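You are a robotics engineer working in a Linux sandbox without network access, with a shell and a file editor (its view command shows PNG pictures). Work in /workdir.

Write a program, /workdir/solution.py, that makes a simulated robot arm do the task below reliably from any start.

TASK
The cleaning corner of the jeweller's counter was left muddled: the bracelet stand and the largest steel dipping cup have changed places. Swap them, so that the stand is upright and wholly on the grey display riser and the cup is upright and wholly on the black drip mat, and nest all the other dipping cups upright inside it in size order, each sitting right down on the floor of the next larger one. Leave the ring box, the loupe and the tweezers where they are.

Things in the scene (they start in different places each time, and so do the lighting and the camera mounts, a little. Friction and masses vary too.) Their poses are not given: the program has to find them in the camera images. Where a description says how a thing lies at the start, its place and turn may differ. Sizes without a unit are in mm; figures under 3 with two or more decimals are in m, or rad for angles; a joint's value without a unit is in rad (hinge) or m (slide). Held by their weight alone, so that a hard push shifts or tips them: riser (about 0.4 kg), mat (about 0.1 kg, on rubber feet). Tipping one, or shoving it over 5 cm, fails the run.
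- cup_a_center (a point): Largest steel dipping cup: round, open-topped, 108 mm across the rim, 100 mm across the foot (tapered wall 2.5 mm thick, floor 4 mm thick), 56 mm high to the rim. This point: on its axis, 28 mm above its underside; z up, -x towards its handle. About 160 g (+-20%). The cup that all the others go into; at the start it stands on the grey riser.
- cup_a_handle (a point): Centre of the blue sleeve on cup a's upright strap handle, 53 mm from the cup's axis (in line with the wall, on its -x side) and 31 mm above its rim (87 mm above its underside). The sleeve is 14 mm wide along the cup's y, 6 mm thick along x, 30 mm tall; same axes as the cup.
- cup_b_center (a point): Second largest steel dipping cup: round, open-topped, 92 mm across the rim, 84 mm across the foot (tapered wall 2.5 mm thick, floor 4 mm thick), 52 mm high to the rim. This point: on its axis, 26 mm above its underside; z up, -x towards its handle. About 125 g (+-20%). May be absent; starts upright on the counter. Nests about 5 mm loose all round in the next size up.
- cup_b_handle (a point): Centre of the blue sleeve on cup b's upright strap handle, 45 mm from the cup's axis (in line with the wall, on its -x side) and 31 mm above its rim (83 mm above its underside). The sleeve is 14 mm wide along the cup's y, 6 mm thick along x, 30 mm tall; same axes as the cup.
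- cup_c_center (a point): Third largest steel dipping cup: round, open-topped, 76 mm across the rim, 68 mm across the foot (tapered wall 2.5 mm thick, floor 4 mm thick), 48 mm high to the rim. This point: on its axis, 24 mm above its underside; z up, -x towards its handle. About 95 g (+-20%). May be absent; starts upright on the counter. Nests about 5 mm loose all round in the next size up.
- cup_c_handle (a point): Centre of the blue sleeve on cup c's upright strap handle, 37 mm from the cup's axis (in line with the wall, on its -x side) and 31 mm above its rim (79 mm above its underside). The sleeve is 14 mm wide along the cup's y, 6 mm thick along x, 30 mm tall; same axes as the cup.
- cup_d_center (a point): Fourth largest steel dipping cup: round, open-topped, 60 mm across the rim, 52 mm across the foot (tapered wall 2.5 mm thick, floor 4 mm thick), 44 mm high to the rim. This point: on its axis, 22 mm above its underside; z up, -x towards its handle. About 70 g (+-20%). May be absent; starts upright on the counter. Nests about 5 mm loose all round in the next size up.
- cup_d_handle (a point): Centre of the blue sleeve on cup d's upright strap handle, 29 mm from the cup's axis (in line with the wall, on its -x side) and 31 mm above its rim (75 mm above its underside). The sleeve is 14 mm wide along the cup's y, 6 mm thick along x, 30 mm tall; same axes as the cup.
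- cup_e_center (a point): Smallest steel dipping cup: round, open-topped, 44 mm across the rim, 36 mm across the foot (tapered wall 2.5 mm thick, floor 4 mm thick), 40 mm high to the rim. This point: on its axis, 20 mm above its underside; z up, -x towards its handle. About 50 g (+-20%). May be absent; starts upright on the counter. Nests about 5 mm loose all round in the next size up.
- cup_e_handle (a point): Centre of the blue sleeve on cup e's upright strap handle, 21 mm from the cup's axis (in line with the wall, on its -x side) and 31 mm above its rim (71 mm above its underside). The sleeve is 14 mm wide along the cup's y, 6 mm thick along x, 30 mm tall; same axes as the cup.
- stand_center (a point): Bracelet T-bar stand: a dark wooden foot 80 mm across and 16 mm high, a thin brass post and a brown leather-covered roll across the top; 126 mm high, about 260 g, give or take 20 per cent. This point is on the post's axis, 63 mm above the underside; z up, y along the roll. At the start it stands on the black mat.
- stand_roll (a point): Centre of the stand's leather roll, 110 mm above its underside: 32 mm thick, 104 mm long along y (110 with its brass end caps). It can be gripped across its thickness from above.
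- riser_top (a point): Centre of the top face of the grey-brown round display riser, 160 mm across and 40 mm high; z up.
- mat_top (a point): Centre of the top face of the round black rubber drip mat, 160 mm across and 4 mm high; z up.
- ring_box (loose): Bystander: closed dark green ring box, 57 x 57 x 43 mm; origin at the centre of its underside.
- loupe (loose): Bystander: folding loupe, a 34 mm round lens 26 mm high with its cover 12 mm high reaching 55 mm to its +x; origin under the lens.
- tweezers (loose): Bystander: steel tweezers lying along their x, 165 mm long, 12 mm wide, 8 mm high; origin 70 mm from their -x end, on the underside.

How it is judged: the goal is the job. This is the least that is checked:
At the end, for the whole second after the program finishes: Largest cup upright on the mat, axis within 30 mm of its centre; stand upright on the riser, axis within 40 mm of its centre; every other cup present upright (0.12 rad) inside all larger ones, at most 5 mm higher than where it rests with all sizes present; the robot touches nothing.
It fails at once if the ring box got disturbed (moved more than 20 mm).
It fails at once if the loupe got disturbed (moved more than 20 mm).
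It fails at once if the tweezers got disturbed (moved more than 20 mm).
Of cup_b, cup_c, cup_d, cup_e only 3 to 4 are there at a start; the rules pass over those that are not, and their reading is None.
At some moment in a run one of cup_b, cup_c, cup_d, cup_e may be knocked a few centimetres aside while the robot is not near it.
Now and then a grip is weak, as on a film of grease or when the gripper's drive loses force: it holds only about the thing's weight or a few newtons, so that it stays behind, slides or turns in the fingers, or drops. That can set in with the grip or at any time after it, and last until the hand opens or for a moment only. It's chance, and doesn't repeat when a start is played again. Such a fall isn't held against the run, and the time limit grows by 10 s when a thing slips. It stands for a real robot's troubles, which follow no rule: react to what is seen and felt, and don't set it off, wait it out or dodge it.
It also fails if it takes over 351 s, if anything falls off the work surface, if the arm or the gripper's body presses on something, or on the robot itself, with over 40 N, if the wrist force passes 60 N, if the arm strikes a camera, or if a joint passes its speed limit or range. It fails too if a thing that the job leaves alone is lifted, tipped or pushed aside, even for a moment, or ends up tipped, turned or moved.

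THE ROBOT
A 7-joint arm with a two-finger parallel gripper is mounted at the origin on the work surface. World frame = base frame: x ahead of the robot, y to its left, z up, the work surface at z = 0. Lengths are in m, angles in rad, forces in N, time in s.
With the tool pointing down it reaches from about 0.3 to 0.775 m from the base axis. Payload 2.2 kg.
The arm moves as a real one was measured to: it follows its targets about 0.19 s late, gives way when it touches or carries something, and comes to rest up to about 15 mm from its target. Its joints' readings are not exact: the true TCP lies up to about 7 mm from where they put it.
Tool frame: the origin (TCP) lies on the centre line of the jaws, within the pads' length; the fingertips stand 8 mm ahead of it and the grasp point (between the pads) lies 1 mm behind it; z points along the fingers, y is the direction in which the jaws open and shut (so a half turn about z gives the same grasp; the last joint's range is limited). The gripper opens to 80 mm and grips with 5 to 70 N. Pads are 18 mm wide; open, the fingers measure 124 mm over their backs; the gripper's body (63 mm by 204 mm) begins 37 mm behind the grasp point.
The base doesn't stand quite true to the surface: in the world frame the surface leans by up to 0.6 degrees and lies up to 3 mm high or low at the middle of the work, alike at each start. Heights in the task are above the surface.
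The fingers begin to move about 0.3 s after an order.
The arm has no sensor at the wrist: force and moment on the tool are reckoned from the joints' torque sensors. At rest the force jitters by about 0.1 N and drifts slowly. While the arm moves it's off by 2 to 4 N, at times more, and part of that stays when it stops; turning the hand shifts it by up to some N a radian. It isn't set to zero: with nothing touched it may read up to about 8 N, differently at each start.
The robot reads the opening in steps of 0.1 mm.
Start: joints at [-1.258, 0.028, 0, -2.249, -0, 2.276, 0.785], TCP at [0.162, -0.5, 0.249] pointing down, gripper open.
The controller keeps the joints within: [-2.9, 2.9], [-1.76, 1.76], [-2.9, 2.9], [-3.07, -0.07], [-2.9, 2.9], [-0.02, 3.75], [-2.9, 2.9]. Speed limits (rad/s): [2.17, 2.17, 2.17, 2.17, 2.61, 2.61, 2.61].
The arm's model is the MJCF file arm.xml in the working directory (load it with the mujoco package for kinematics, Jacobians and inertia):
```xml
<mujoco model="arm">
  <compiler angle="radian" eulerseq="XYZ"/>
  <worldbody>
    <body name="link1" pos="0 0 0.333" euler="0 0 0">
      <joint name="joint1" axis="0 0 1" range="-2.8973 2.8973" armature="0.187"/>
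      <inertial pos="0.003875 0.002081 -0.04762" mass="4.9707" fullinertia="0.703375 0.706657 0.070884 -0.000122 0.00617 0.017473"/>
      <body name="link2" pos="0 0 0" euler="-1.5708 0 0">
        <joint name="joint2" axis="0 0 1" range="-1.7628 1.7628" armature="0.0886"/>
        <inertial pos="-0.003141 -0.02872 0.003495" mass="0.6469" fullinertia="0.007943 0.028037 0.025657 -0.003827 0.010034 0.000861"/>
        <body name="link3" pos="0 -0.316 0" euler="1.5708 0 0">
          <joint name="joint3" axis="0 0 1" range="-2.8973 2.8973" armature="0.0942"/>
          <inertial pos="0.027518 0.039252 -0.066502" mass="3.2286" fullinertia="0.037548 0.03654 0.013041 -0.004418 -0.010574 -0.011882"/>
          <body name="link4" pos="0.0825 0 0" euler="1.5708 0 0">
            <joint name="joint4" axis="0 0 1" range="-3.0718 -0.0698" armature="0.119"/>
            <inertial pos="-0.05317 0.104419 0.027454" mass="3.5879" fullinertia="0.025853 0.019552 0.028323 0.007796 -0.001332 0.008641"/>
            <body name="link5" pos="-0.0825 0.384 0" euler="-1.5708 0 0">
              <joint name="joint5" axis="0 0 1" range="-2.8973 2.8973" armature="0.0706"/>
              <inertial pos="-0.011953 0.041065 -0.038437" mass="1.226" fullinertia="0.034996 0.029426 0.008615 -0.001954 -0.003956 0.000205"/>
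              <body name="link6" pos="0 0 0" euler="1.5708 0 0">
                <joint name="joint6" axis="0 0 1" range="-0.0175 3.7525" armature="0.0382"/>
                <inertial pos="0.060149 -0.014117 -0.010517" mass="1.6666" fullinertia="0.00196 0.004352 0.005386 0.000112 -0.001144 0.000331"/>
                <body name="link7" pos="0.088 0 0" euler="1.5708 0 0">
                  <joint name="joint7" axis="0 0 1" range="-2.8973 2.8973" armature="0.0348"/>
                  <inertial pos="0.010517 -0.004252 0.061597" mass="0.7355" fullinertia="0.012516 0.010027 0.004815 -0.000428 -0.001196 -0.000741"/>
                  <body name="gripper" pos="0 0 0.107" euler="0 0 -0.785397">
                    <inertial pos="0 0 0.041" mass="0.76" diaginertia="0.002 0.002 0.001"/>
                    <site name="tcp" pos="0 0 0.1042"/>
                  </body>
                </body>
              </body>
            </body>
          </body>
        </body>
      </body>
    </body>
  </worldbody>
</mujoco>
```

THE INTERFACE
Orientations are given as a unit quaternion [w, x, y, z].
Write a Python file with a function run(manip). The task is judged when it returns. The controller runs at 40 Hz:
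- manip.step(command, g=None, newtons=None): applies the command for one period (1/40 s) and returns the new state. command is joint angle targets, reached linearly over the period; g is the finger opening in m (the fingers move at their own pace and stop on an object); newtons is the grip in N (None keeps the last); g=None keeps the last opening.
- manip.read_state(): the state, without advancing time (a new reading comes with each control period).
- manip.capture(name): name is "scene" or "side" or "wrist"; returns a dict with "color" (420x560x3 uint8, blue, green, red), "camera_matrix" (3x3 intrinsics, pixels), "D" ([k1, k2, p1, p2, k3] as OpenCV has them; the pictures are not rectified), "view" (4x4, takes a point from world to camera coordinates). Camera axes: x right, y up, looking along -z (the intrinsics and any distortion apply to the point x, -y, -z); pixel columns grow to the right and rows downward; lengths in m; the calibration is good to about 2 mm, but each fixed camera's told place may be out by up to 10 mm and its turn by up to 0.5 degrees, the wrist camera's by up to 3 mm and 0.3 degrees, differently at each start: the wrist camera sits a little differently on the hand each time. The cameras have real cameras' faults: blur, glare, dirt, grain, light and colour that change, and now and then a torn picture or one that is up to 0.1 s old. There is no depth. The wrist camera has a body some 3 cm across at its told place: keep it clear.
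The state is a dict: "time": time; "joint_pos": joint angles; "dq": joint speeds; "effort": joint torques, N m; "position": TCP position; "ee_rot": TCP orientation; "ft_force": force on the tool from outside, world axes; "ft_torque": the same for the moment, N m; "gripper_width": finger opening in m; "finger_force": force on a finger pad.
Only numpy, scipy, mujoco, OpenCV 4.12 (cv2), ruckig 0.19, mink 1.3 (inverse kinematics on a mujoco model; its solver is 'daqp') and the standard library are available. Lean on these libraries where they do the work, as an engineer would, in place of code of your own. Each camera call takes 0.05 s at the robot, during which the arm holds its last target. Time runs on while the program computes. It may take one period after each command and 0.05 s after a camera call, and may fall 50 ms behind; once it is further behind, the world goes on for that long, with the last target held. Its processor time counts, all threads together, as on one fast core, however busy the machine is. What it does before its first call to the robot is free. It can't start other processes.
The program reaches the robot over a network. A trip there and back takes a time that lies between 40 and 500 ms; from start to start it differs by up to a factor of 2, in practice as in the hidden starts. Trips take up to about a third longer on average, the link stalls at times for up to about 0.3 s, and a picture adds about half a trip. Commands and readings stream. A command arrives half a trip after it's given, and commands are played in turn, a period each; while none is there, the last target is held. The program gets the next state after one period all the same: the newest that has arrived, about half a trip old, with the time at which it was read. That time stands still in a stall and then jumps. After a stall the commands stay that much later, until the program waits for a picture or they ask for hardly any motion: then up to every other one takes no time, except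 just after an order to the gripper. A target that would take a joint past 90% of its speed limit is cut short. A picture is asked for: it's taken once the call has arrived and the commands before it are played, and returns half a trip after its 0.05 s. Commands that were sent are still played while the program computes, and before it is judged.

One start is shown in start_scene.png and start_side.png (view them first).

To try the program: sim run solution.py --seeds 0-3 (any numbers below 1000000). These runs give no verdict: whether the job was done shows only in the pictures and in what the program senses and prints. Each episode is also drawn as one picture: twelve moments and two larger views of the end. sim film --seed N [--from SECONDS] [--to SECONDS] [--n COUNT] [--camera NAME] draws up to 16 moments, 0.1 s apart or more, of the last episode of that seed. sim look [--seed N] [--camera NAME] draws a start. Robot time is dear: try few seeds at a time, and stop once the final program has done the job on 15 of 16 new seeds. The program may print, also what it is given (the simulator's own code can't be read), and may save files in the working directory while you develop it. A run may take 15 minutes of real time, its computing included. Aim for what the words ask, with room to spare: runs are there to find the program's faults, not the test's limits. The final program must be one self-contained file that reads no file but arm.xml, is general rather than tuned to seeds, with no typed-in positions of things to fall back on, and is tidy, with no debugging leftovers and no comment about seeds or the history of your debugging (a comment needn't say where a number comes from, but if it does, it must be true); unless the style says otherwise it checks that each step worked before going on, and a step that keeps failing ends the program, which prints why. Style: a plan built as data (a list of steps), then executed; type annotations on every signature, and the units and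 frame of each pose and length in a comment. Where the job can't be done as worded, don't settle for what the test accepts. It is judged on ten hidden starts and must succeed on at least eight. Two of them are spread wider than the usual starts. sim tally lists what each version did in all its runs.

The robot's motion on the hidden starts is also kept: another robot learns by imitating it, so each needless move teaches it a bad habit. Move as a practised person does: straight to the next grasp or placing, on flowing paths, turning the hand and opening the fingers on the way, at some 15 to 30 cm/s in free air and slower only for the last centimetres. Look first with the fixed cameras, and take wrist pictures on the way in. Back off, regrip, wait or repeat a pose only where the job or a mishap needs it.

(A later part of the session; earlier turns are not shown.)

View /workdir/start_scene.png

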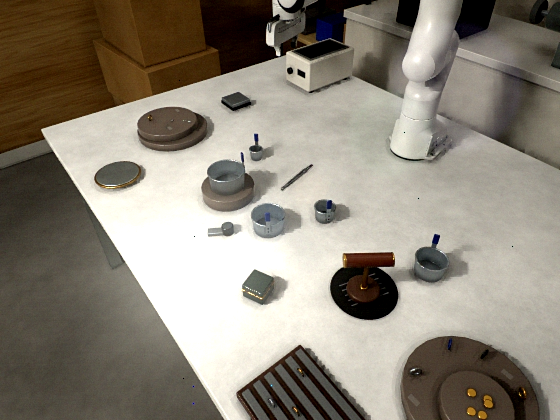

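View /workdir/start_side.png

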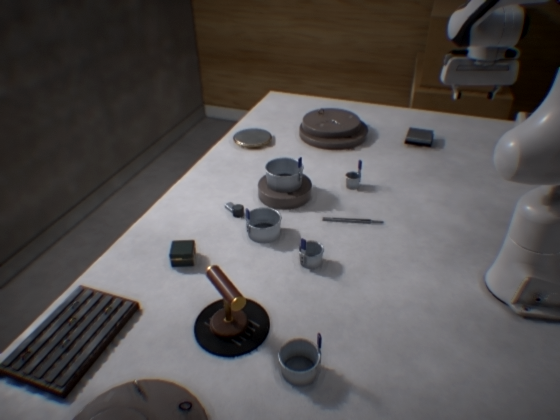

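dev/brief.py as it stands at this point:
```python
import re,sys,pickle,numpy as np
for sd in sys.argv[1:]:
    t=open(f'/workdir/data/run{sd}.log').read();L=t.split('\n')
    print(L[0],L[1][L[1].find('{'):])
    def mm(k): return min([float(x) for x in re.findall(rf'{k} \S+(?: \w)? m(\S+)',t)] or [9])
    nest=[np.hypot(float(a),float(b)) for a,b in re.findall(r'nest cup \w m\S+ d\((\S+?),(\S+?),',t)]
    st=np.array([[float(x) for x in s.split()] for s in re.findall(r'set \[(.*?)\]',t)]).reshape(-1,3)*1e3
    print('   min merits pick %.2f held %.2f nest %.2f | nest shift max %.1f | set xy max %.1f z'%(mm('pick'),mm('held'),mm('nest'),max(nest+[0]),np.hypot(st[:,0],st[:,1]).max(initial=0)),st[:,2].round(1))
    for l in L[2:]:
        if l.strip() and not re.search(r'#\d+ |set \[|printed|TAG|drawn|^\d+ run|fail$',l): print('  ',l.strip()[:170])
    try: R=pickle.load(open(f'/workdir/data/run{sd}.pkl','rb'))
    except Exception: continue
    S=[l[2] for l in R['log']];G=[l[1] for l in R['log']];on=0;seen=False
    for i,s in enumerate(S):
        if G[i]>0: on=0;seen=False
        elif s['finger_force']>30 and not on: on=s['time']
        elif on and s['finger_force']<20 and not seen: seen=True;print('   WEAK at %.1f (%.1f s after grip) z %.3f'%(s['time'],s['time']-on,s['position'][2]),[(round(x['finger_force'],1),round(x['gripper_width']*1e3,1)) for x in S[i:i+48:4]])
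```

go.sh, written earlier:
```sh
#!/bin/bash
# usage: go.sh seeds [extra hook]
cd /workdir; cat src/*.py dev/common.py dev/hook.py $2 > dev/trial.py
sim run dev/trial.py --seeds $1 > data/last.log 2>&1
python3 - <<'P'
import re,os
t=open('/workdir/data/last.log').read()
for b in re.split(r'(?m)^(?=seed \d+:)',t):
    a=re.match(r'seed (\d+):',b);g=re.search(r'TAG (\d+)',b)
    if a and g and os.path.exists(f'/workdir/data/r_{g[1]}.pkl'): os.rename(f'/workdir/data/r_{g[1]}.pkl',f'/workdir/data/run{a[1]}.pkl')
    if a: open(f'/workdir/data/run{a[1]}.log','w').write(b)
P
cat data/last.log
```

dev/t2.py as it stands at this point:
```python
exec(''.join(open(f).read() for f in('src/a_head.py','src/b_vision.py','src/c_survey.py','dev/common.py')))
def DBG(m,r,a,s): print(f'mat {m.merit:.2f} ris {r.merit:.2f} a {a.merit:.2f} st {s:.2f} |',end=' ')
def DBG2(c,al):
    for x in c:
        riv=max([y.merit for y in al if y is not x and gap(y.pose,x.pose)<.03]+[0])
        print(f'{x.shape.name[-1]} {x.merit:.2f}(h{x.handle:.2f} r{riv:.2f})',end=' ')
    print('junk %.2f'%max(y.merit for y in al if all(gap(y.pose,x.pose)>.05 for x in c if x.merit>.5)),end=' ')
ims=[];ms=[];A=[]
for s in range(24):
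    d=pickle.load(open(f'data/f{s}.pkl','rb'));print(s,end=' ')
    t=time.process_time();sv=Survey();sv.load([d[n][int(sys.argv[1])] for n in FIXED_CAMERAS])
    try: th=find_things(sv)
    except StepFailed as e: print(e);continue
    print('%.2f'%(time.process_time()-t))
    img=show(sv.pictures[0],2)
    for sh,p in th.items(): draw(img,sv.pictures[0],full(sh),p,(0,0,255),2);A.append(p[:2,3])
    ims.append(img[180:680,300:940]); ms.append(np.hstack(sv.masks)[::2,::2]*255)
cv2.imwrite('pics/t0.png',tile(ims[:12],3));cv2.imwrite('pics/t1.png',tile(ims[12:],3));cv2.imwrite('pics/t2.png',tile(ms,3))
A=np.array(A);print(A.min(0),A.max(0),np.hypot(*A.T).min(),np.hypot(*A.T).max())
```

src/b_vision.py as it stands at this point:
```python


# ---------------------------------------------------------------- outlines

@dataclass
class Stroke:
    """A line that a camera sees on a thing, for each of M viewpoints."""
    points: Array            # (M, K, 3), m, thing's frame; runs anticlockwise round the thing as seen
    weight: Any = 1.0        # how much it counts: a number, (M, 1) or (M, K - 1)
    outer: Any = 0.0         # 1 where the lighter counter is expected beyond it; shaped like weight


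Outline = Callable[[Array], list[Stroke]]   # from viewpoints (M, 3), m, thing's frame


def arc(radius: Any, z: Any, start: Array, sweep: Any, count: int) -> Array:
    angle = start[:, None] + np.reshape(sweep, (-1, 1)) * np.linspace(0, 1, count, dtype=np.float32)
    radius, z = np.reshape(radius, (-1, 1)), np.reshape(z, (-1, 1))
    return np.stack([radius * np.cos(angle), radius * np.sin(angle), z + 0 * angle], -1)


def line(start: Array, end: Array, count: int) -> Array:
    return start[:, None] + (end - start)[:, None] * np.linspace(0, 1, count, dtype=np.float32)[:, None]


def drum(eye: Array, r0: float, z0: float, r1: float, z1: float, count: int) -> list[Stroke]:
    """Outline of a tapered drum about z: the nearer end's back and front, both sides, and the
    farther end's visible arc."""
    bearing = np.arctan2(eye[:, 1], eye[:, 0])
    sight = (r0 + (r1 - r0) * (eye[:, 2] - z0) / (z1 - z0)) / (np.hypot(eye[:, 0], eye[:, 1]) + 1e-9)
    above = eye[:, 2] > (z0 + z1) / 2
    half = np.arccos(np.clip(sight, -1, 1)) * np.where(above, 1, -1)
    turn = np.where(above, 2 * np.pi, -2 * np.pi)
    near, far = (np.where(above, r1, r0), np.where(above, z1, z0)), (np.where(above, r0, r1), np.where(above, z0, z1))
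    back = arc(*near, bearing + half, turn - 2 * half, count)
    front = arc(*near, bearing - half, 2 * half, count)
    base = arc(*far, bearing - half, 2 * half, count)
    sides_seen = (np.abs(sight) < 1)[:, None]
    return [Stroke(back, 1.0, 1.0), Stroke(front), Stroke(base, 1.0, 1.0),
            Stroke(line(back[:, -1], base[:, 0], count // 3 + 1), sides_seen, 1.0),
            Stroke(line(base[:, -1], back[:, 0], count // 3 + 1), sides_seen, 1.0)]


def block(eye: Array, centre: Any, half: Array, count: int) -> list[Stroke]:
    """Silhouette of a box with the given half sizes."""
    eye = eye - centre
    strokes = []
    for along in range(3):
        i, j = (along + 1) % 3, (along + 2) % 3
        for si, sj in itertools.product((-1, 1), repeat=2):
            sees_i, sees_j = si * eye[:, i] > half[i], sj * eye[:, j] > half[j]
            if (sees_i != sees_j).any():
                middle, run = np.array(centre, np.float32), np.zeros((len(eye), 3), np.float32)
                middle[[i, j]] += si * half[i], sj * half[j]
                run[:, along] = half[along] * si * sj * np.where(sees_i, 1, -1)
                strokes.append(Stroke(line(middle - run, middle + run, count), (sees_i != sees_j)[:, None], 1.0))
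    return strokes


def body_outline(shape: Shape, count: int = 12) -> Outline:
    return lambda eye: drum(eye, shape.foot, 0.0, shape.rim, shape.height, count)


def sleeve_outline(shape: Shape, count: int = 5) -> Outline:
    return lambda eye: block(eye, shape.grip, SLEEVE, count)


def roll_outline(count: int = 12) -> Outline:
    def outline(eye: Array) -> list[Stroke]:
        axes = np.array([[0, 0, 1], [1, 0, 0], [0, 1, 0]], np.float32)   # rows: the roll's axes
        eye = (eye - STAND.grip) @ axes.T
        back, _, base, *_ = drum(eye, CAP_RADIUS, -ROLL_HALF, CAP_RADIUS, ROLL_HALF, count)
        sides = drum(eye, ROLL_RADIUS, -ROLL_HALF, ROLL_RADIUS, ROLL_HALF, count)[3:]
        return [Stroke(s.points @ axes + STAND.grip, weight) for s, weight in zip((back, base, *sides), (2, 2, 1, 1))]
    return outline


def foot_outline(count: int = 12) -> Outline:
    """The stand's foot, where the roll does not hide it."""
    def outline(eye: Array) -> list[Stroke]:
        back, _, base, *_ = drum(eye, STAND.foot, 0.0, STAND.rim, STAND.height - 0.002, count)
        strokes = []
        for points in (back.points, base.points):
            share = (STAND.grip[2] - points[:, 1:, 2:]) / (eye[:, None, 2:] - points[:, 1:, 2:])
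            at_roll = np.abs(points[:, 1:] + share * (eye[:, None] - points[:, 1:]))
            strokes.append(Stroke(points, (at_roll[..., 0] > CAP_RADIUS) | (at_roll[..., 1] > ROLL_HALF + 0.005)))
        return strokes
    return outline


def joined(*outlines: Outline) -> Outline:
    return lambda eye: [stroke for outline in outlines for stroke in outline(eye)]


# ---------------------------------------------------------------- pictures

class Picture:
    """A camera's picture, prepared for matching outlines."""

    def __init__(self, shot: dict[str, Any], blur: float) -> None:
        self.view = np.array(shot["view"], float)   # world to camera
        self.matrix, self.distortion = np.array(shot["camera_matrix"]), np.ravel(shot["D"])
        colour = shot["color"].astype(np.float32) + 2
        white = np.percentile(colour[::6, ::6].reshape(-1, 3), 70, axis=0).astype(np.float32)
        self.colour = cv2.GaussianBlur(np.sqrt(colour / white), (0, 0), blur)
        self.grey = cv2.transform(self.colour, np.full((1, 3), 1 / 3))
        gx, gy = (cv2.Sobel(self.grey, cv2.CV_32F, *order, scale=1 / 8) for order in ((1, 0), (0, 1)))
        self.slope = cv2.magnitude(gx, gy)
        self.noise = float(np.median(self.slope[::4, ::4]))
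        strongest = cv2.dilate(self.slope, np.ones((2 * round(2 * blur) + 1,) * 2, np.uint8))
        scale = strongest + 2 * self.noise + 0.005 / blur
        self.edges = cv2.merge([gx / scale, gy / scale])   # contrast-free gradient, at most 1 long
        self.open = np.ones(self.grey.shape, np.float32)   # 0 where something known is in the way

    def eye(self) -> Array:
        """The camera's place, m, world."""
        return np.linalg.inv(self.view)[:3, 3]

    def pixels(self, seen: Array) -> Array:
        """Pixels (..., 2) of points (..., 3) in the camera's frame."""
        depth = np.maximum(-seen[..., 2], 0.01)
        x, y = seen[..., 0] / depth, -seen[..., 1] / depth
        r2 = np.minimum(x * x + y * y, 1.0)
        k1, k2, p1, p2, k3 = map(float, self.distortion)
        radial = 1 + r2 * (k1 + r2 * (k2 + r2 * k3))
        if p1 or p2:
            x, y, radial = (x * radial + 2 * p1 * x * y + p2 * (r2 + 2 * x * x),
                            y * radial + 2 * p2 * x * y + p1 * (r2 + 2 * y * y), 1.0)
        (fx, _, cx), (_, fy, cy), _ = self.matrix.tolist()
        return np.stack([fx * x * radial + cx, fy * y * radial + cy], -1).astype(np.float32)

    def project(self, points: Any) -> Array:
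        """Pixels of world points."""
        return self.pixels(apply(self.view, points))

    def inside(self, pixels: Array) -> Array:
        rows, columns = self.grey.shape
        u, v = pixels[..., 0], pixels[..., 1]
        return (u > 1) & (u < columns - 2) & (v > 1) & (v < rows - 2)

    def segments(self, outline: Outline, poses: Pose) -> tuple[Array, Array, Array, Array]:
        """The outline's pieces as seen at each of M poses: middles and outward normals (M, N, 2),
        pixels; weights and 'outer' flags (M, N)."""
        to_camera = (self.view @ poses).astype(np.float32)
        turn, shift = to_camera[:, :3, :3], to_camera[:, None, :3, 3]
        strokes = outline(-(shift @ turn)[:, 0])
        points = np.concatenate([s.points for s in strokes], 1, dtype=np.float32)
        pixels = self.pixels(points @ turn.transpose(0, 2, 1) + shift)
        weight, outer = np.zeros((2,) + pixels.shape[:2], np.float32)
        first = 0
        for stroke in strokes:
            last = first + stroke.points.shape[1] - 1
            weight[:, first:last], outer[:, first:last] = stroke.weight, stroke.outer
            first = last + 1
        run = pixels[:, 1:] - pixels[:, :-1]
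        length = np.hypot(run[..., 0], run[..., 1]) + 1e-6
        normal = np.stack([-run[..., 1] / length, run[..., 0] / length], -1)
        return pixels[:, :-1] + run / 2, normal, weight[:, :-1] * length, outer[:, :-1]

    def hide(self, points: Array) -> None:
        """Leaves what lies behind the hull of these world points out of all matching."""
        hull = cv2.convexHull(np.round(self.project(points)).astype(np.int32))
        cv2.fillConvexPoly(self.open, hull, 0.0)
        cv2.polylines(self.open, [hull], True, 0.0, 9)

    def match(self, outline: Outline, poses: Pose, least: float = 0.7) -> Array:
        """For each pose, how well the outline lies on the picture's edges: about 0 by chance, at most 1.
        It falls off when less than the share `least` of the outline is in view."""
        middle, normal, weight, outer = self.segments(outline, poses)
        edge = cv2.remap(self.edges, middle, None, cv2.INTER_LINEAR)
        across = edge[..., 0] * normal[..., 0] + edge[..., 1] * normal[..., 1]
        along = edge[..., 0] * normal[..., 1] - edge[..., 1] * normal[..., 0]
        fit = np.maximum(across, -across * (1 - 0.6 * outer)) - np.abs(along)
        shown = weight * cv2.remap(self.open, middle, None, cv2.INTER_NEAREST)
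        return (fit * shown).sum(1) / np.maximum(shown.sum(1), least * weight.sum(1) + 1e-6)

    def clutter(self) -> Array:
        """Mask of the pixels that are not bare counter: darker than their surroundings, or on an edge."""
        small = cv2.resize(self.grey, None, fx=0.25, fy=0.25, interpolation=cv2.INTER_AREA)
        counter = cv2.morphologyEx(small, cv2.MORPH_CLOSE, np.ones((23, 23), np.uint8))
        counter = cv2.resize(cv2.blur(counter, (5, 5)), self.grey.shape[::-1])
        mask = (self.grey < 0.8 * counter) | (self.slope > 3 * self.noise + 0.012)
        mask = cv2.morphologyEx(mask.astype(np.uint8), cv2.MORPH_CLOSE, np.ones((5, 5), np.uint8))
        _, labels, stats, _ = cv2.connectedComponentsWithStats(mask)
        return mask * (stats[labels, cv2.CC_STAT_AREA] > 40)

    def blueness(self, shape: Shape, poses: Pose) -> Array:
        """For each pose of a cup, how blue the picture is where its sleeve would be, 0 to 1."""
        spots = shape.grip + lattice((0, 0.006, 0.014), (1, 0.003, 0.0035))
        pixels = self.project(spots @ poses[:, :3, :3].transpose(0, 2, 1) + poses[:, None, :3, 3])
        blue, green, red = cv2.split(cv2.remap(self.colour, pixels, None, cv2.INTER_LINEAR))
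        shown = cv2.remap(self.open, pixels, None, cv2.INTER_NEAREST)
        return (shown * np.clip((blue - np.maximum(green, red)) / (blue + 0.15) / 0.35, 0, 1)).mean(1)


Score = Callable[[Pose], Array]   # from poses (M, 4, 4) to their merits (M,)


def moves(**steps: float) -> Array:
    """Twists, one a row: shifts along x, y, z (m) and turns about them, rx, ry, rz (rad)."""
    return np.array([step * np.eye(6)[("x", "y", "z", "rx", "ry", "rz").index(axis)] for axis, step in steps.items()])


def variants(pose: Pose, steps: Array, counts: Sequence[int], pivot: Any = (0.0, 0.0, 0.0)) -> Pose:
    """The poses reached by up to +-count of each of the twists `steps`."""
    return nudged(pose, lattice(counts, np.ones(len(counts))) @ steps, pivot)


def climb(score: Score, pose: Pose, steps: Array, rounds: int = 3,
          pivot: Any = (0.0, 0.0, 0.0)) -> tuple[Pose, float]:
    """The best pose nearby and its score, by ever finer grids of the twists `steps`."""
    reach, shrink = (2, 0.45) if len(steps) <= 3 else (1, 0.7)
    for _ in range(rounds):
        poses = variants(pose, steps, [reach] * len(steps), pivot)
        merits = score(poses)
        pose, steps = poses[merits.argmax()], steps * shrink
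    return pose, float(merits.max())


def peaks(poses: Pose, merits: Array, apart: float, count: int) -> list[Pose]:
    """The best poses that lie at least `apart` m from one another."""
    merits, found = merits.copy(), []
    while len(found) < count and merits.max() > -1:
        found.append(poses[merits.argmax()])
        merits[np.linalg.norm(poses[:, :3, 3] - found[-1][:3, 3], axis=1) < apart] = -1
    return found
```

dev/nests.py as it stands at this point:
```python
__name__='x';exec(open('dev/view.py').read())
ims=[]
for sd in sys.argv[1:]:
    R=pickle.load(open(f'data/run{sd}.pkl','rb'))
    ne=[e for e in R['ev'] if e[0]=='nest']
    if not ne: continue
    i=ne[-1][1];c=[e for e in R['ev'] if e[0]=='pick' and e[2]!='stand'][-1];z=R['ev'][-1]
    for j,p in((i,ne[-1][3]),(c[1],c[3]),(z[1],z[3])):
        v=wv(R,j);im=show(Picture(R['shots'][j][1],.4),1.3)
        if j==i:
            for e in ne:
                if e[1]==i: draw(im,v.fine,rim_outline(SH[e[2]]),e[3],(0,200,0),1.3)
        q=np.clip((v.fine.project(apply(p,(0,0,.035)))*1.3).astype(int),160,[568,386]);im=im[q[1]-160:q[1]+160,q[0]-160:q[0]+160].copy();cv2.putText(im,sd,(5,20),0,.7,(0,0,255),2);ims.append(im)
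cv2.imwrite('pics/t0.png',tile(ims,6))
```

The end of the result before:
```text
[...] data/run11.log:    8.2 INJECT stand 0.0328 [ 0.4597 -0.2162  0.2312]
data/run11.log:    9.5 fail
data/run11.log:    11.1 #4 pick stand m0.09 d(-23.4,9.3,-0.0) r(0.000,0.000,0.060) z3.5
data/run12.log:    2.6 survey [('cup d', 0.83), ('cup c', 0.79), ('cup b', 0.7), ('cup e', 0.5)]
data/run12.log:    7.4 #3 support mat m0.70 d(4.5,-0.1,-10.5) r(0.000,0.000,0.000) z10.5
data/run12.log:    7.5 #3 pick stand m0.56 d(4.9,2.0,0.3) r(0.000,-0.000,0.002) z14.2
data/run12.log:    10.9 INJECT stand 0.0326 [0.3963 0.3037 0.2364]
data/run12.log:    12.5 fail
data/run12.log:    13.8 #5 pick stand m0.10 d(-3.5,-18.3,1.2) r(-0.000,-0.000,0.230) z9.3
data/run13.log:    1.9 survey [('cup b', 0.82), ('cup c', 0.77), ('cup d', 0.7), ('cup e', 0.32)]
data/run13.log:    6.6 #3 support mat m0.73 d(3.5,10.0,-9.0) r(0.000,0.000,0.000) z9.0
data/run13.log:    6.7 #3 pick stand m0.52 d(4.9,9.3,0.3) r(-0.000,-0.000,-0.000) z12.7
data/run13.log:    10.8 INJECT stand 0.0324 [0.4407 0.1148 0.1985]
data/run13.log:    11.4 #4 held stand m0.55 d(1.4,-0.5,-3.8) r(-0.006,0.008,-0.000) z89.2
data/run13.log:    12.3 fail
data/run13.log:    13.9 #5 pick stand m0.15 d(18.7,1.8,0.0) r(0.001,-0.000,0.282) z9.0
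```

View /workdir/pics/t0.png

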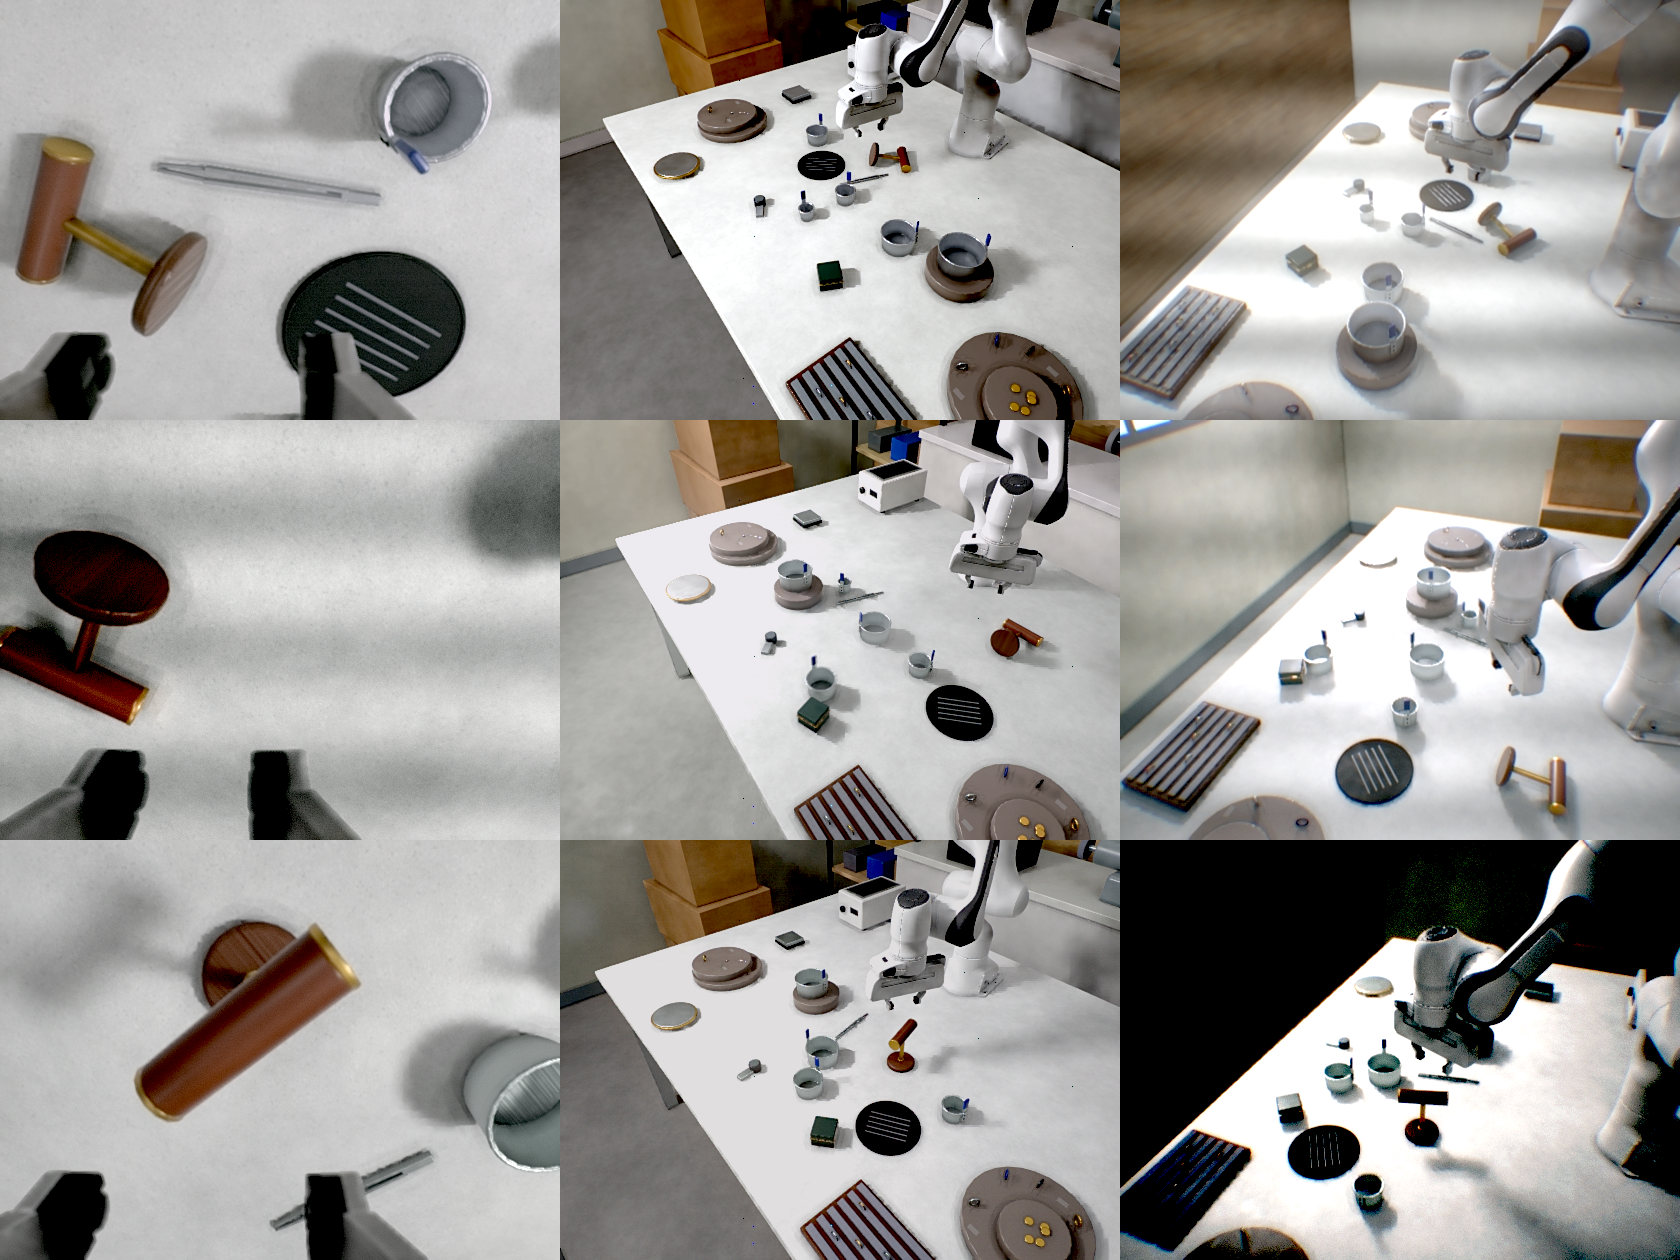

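```bash
cd /workdir; python3 - <<'E'
exec(open('dev/sub.py').read())
sub('src/b_vision.py',"        middle, normal, weight, outer = self.segments(outline, poses)\n","        if len(poses) > BATCH:\n            return np.concatenate([self.match(outline, poses[i:i + BATCH], least) for i in range(0, len(poses), BATCH)])\n        middle, normal, weight, outer = self.segments(outline, poses)\n",
"class Picture:","BATCH = 1500   # poses matched at a time\n\n\nclass Picture:")
E
cat > dev/fault2.py <<'E'

_F=dict(n=0,t=1e9,g=0,nn=None)
_rng=np.random.default_rng()
def FAULT(g,n):
    _F['n']+=1
    if _F['t']<=_F['n']<_F['t']+50: return _F['g'],5.
    return g,n
def _run(m):
    j=Job(m);j.find_things();j.measure(STAND)
    for sh in [c for c in CUPS if c in j.poses]:
        try:
            if not j.measure(sh): continue
            j.pick(sh)
            spot=j.free_spot([upright((.45,_rng.uniform(-.3,.3),0))],.1);h=j.placing_hand(spot);h[2]+=.12
            n=len(plan_path(j.arm.hand,h,j.floor))
            _F['t']=_F['n']+max(12,n-_rng.integers(15,45));_F['g']=.006-_rng.uniform(0,.0002);DBG('INJECT',sh.name,_F['g']*1e3)
            j.travel(h);j.arm.hold(2.5);DBG('after',j.arm.state['gripper_width'])
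            j.arm.opening=.04;j.let_go(upright(spot));j.arm.hold(1)
            j.look();j.take_survey()
        except StepFailed as e: print(e)
E
dev/go.sh 14-17 dev/fault2.py >/dev/null; python3 dev/brief.py 14 15 16 17; python3 - <<'E'
import pickle,cv2,numpy as np
exec(open('dev/common.py').read())
ims=[]
for s in (14,15,16,17):
    R=pickle.load(open(f'data/run{s}.pkl','rb'))
    for x in R['shots'][-2:]:
        im=x[1]['color'].astype(float);ims.append(cv2.resize(np.clip((im/np.percentile(im,70,axis=(0,1)))**.6*200,0,255).astype(np.uint8)[90:400,100:520],None,fx=1.6,fy=1.6))
cv2.imwrite('pics/t0.png',tile(ims,2))
E
```

View /workdir/pics/t0.png

```text
seed 14: ran (72.48 s, 2.0 s of it while the program computed) {'wrist_N': 3.13, 'joint_speed': 0.54}
   min merits pick 0.17 held 9.00 nest 9.00 | nest shift max 0.0 | set xy max 0.0 z []
   2.6 survey [('cup b', 0.83), ('cup e', 0.8), ('cup c', 0.74), ('cup d', 0.64)]
   12.3 INJECT cup a 5.8691
   17.8 after 0.0058
   25.0 INJECT cup b 5.8695
   30.2 after 0.0058
   37.5 INJECT cup c 5.8894
   42.6 after 0.0058
   50.3 INJECT cup d 5.9509
   55.1 after 0.0058
   62.9 INJECT cup e 5.9784
   67.5 after 0.0059
   WEAK at 66.6 (0.2 s after grip) z 0.198 [(16.9, 5.9), (5.5, 5.9), (5.5, 5.9), (5.5, 5.9), (5.5, 5.9), (5.5, 5.9), (5.5, 5.9), (5.5, 5.9), (5.5, 5.9), (5.5, 5.9), (5.5, 5.9), (5.5, 5.9)]
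seed 15: ran (49.05 s, 1.67 s of it while the program computed) {'wrist_N': 2.53, 'joint_speed': 0.55}
   min merits pick 0.02 held 9.00 nest 9.00 | nest shift max 0.0 | set xy max 0.0 z []
   2.0 survey [('cup b', 0.72), ('cup c', 0.72), ('cup d', 0.65), ('cup e', 0.21)]
   11.3 INJECT cup a 5.8263
   15.8 after 0.0058
   22.6 INJECT cup b 5.8844
   27.0 after 0.0058
   33.9 INJECT cup c 5.9141
   38.0 after 0.0058
   the fingers did not close on the cup d
seed 16: ran (67.99 s, 1.23 s of it while the program computed) {'wrist_N': 2.66, 'joint_speed': 0.43}
   min merits pick 0.35 held 9.00 nest 9.00 | nest shift max 0.0 | set xy max 0.0 z []
   1.5 survey [('cup d', 0.82), ('cup b', 0.75), ('cup c', 0.66), ('cup e', 0.64)]
   11.9 INJECT cup a 5.9027
   17.4 after 0.0058
   24.4 INJECT cup b 5.9106
   29.9 after 0.0058
   36.2 INJECT cup c 5.8741
   40.8 after 0.0058
   47.8 INJECT cup d 5.8456
   52.9 after 0.0056
   59.6 INJECT cup e 5.8145
   63.8 after 0.0058
seed 17: ran (51.43 s, 1.07 s of it while the program computed) {'wrist_N': 2.63, 'joint_speed': 0.55}
   min merits pick 0.37 held 9.00 nest 9.00 | nest shift max 0.0 | set xy max 0.0 z []
   1.4 survey [('cup e', 0.98), ('cup d', 0.84), ('cup b', 0.83), ('cup c', 0.31)]
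   9.6 INJECT cup a 5.9319
   14.1 after 0.0058
   20.4 INJECT cup b 5.9699
   25.3 after 0.0004
   31.5 INJECT cup d 5.805
   36.6 after 0.0004
   43.4 INJECT cup e 5.9051
   47.4 after 0.0056
   WEAK at 20.6 (0.2 s after grip) z 0.092 [(7.1, 5.9), (2.8, 6.0), (2.8, 6.0), (2.8, 6.0), (2.8, 6.0), (2.8, 5.9), (0.0, 0.9), (0.0, 0.4), (0.0, 0.4), (0.0, 0.4), (0.0, 0.4), (0.0, 0.4)]
   WEAK at 31.7 (0.2 s after grip) z 0.084 [(9.5, 5.9), (3.3, 6.0), (3.2, 6.0), (3.2, 6.0), (3.2, 6.0), (3.2, 5.9), (0.0, 2.6), (0.0, 0.4), (0.0, 0.4), (0.0, 0.4), (0.0, 0.4), (0.0, 0.4)]
```

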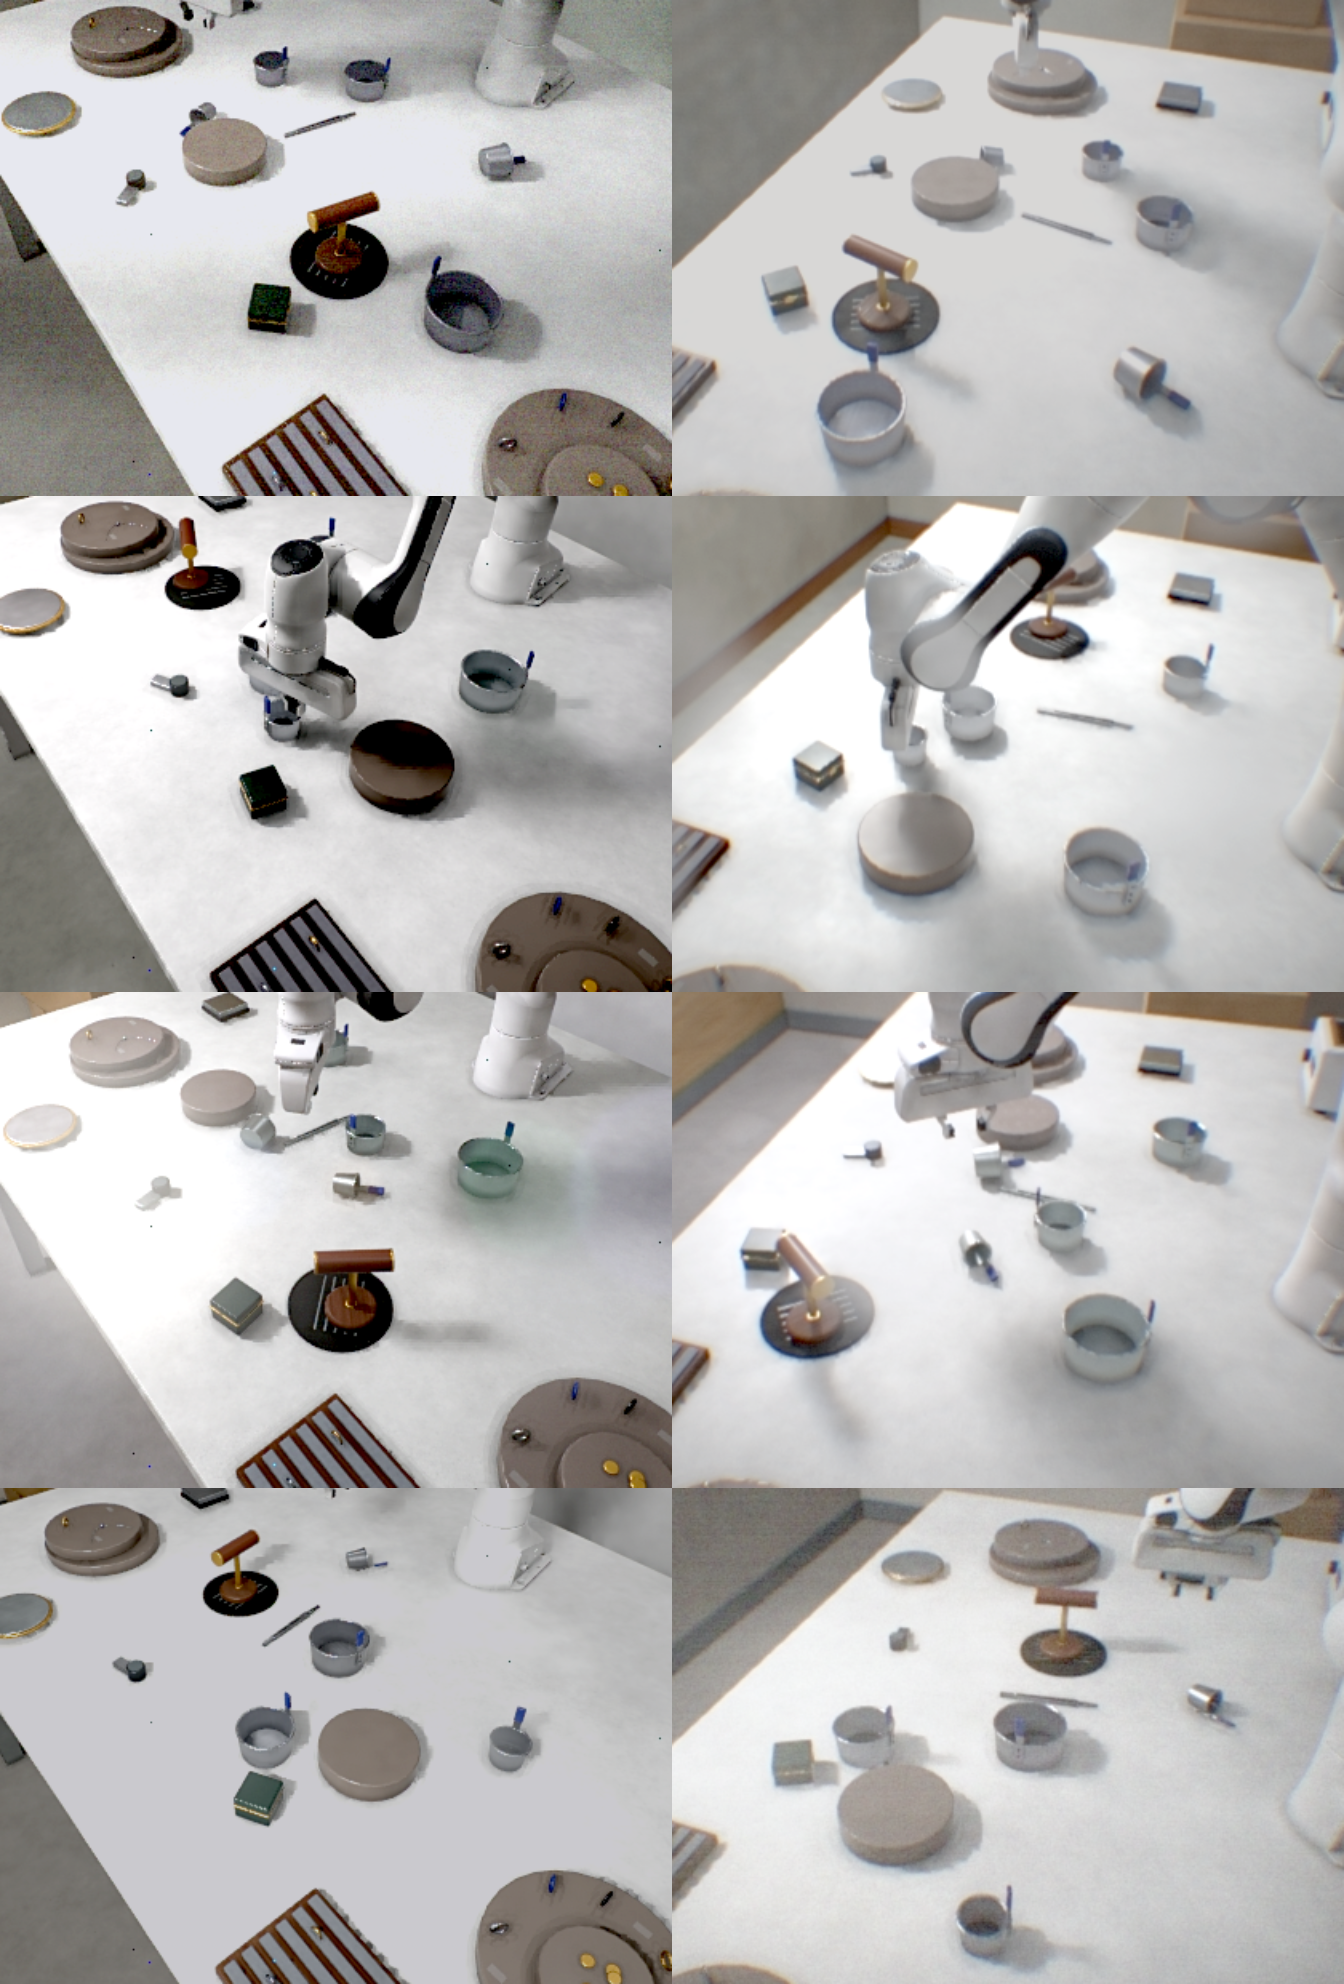

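```bash
cd /workdir; grep "#" data/run15.log; python3 dev/view.py 15 $(grep "pick cup d" data/run15.log | tail -1 | sed 's/.*#\([0-9]*\).*/\1/'),3,4,8
```

View /workdir/pics/t0.png

```text
    5.0 #3 support mat m0.59 d(18.2,-17.6,-4.6) r(0.000,0.000,0.000) z4.5
    5.1 #3 pick stand m0.49 d(20.1,-18.3,2.1) r(0.000,0.000,-0.003) z6.3
    9.0 #4 support riser m0.44 d(4.0,8.1,-1.6) r(0.000,0.000,0.000) z6.2
    9.1 #4 pick cup a m0.47 d(1.8,9.6,-4.1) r(-0.000,-0.000,0.052) z49.5
    20.4 #8 pick cup b m0.46 d(11.0,2.9,-0.8) r(0.000,-0.000,0.037) z6.1
    31.6 #12 pick cup c m0.52 d(16.4,2.2,1.0) r(0.000,-0.000,0.037) z4.2
    43.6 #16 pick cup d m0.02 d(29.2,-5.9,-2.2) r(-0.001,-0.002,-1.688) z7.5
    43.7 #16 pick cup d m0.32 d(-34.5,74.7,-1.3) r(-0.002,-0.003,-1.973) z6.5
```

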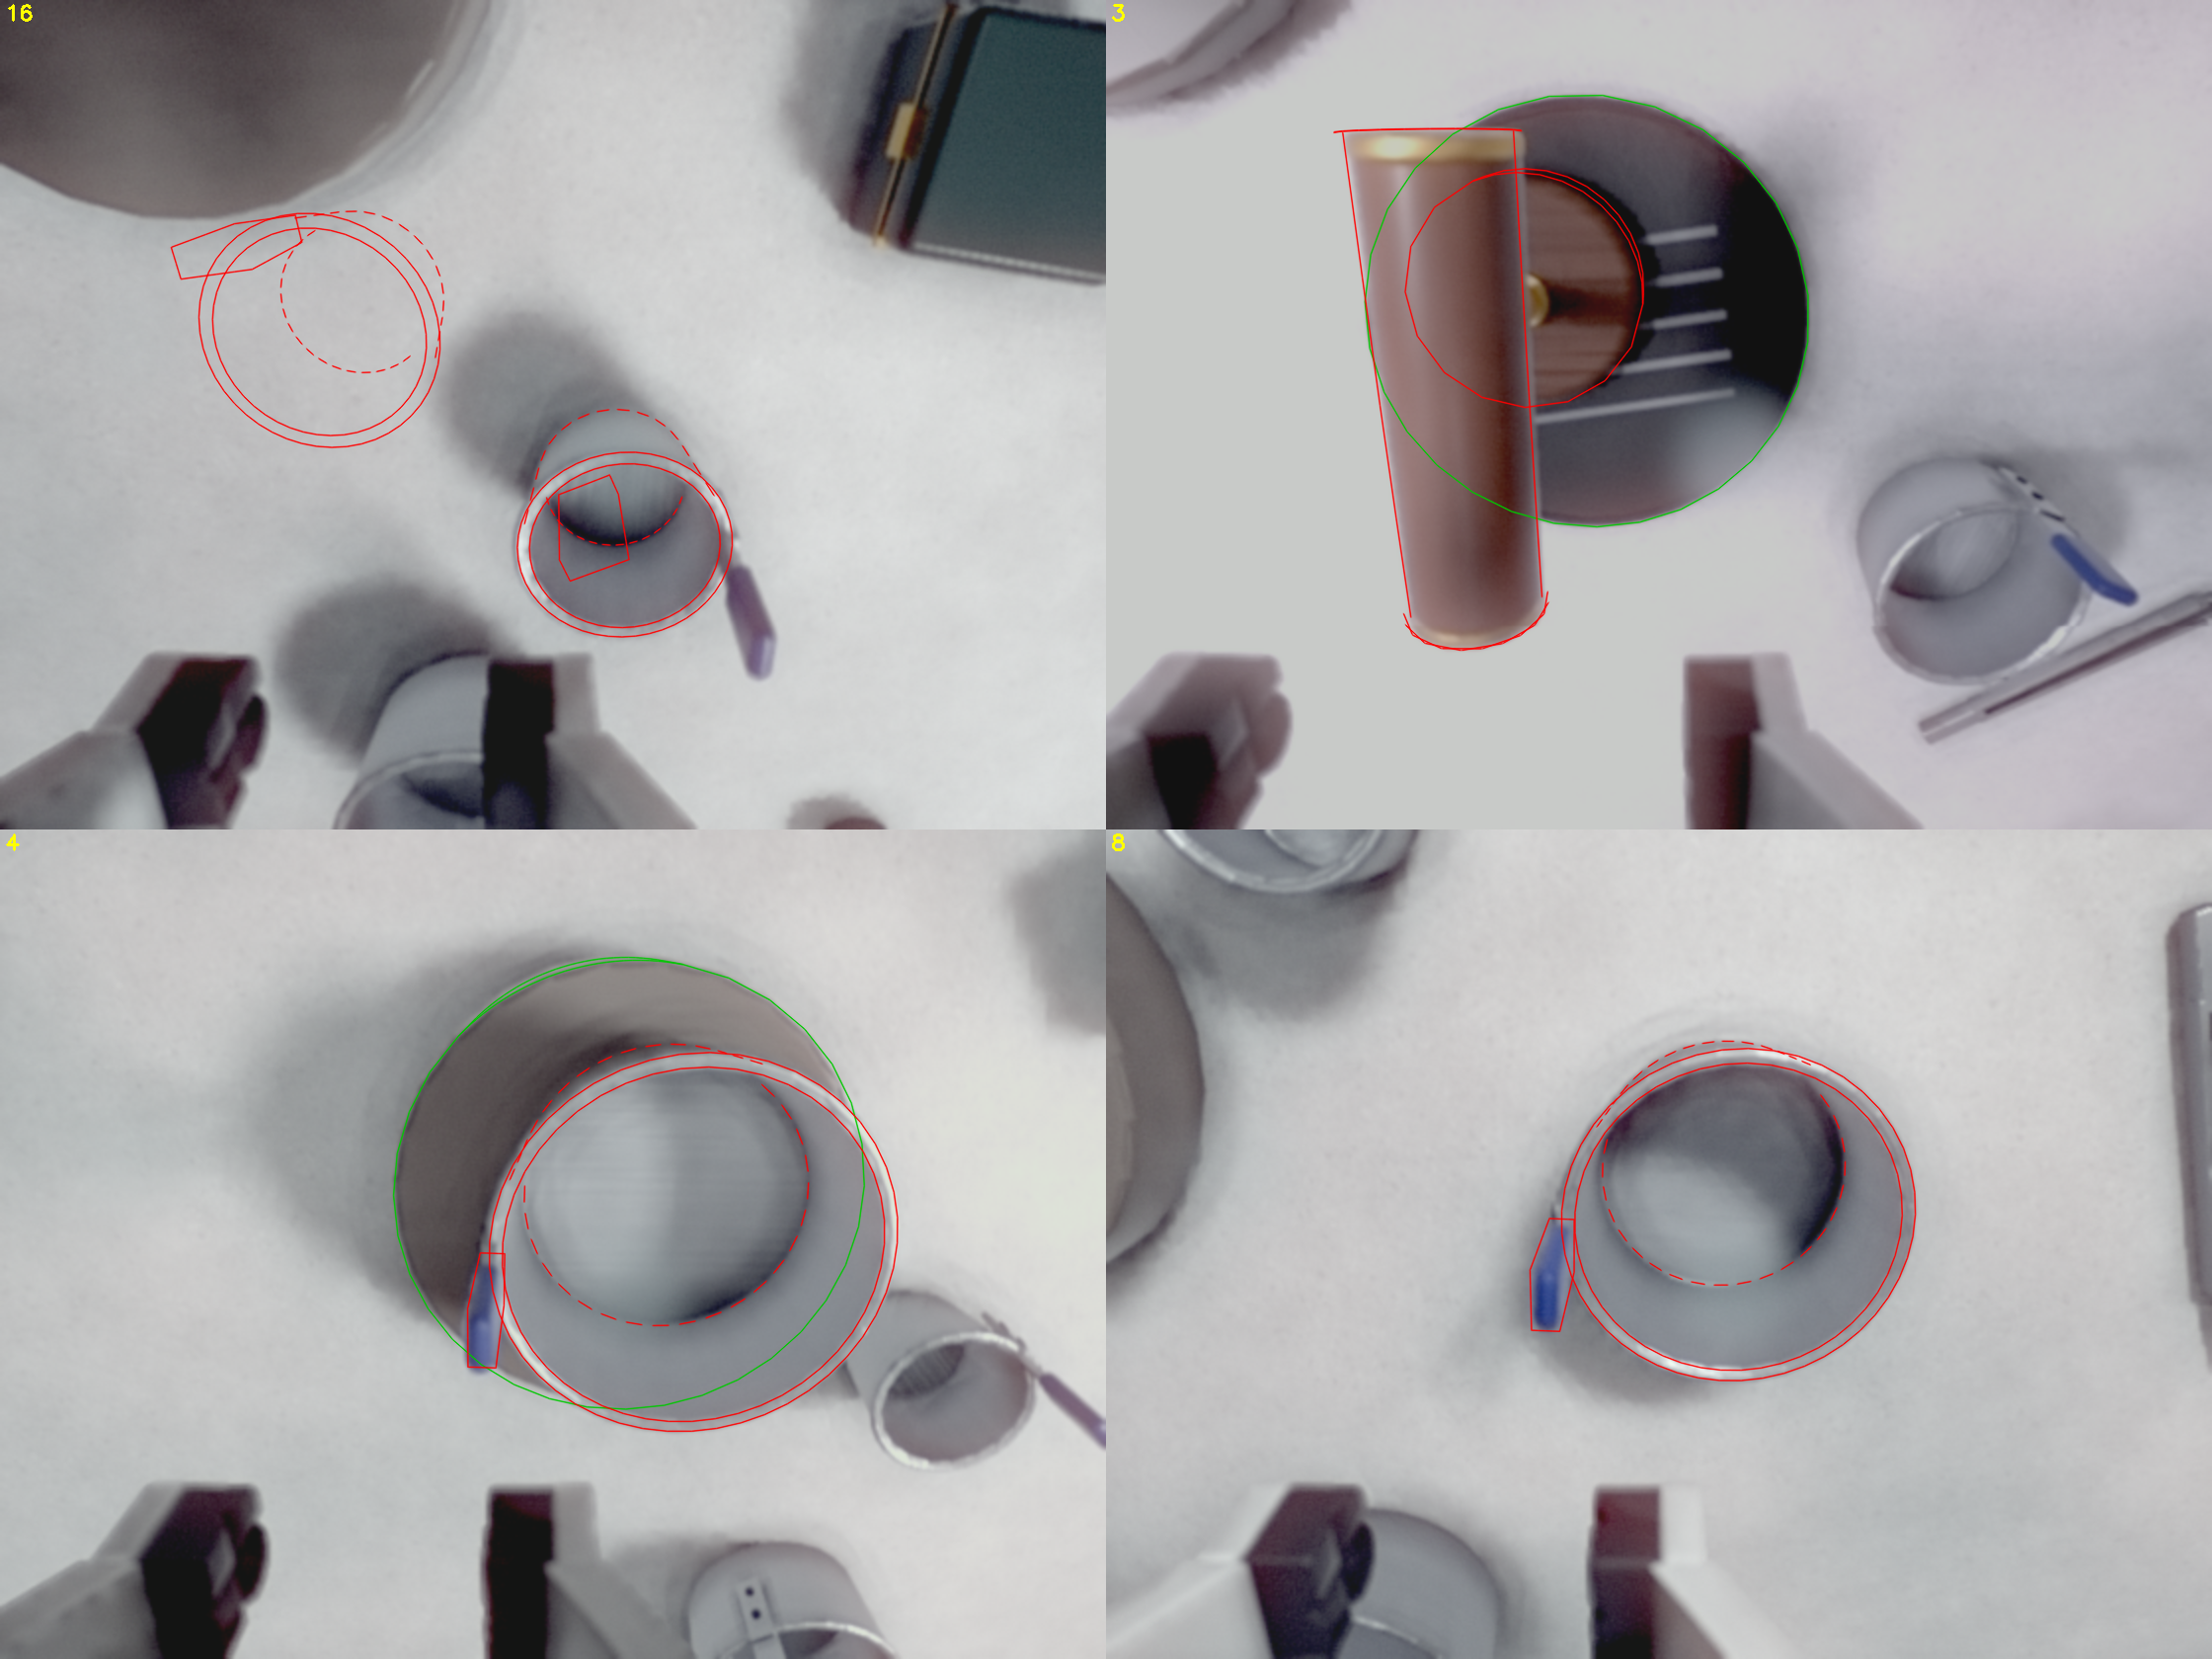

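```bash
cd /workdir; cat > dev/t11.py <<'E'
__name__='x';exec(open('dev/view.py').read())
np.set_printoptions(precision=2,suppress=True,linewidth=170)
rows=[]
for sd in (0,2,3,4,5,6,7,8,9,10,14,15,16,17):
    R=pickle.load(open(f'data/run{sd}.pkl','rb'));seen=set()
    for kind,i,n,p,m,g in R['ev']:
        if kind=='pick' and n!='stand' and m>.25 and n not in seen:
            seen.add(n);sh=SH[n];v=wv(R,i);Y=np.arange(-np.pi,np.pi,.015);P=upright(p[:3,3],yaw_of(g)+Y);o=sleeve_outline(sh,8)
            spots=sh.grip+lattice((0,.006,.014),(1,.003,.0035));px=v.fine.project(spots@P[:,:3,:3].transpose(0,2,1)+P[:,None,:3,3])
            rows.append((sd,i,n,v.coarse.match(o,P),v.fine.match(o,P),cv2.remap(v.fine.colour,px,None,1),cv2.remap(v.fine.open,px,None,0),wrap(yaw_of(p)-yaw_of(g))))
pickle.dump(rows,open('data/handles.pkl','wb'))
E
python3 dev/t11.py; python3 - <<'E'
import pickle,numpy as np
np.set_printoptions(precision=2,suppress=True,linewidth=170)
rows=pickle.load(open('/workdir/data/handles.pkl','rb'));Y=np.arange(-np.pi,np.pi,.015);near=abs(Y)<.5
for wr in (None,0.,.25,.5):
  for fl in (.2,.35):
    M=[]
    for sd,i,n,c,f,col,sh,y in rows:
        b,g,r=np.moveaxis(col,-1,0);o=np.maximum(g,r) if wr is None else g*(1-wr)+r*wr
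        B=(sh*np.clip((b-o)/(b+.15)/.35,0,1)).mean(1)
        if wr is not None: B=B-np.median(B)
        s=(c+f)/2+B/max(B.max(),fl);M.append((s[near].max()-s[~near&(abs(Y-Y[near][s[near].argmax()])>.9)].max(),sd,i,B.max(),((c+f)/2)[near].max(),((c+f)/2)[~near].max()))
    M=np.array(sorted(M));print(wr,fl,M[:6,0],M[0])
print(np.sort([r[-1] for r in rows]))
E
```

```text
None 0.2 [-0.15  0.6   0.61  0.63  0.64  0.65] [-0.15 15.   16.    0.26  0.42  0.11]
None 0.35 [-0.01  0.6   0.61  0.63  0.64  0.65] [-0.01 15.   16.    0.26  0.42  0.11]
0.0 0.2 [0.55 0.55 0.56 0.6  0.6  0.6 ] [ 0.55  6.   13.    0.72  0.11  0.18]
0.0 0.35 [0.55 0.55 0.56 0.6  0.6  0.6 ] [ 0.55  6.   13.    0.72  0.11  0.18]
0.25 0.2 [0.6  0.61 0.63 0.64 0.64 0.65] [ 0.6   6.   13.    0.77  0.11  0.18]
0.25 0.35 [0.6  0.61 0.63 0.64 0.64 0.65] [ 0.6   6.   13.    0.77  0.11  0.18]
0.5 0.2 [0.39 0.55 0.58 0.62 0.63 0.63] [ 0.39 15.   16.    0.22  0.42  0.11]
0.5 0.35 [0.41 0.55 0.58 0.62 0.63 0.63] [ 0.41 15.   16.    0.22  0.42  0.11]
[-0.34 -0.17 -0.16 -0.13 -0.11 -0.11 -0.11 -0.11 -0.1  -0.1  -0.09 -0.08 -0.08 -0.08 -0.08 -0.07 -0.07 -0.05 -0.05 -0.05 -0.05 -0.05 -0.05 -0.04 -0.04 -0.04 -0.04 -0.04
 -0.04 -0.04 -0.04 -0.03 -0.03 -0.02 -0.02 -0.02 -0.02 -0.01 -0.01 -0.01 -0.01 -0.    0.01  0.01  0.01  0.01  0.02  0.02  0.02  0.04  0.05  0.05  0.06  0.07  0.08  0.1
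  0.12  0.13  0.14  1.97]
```

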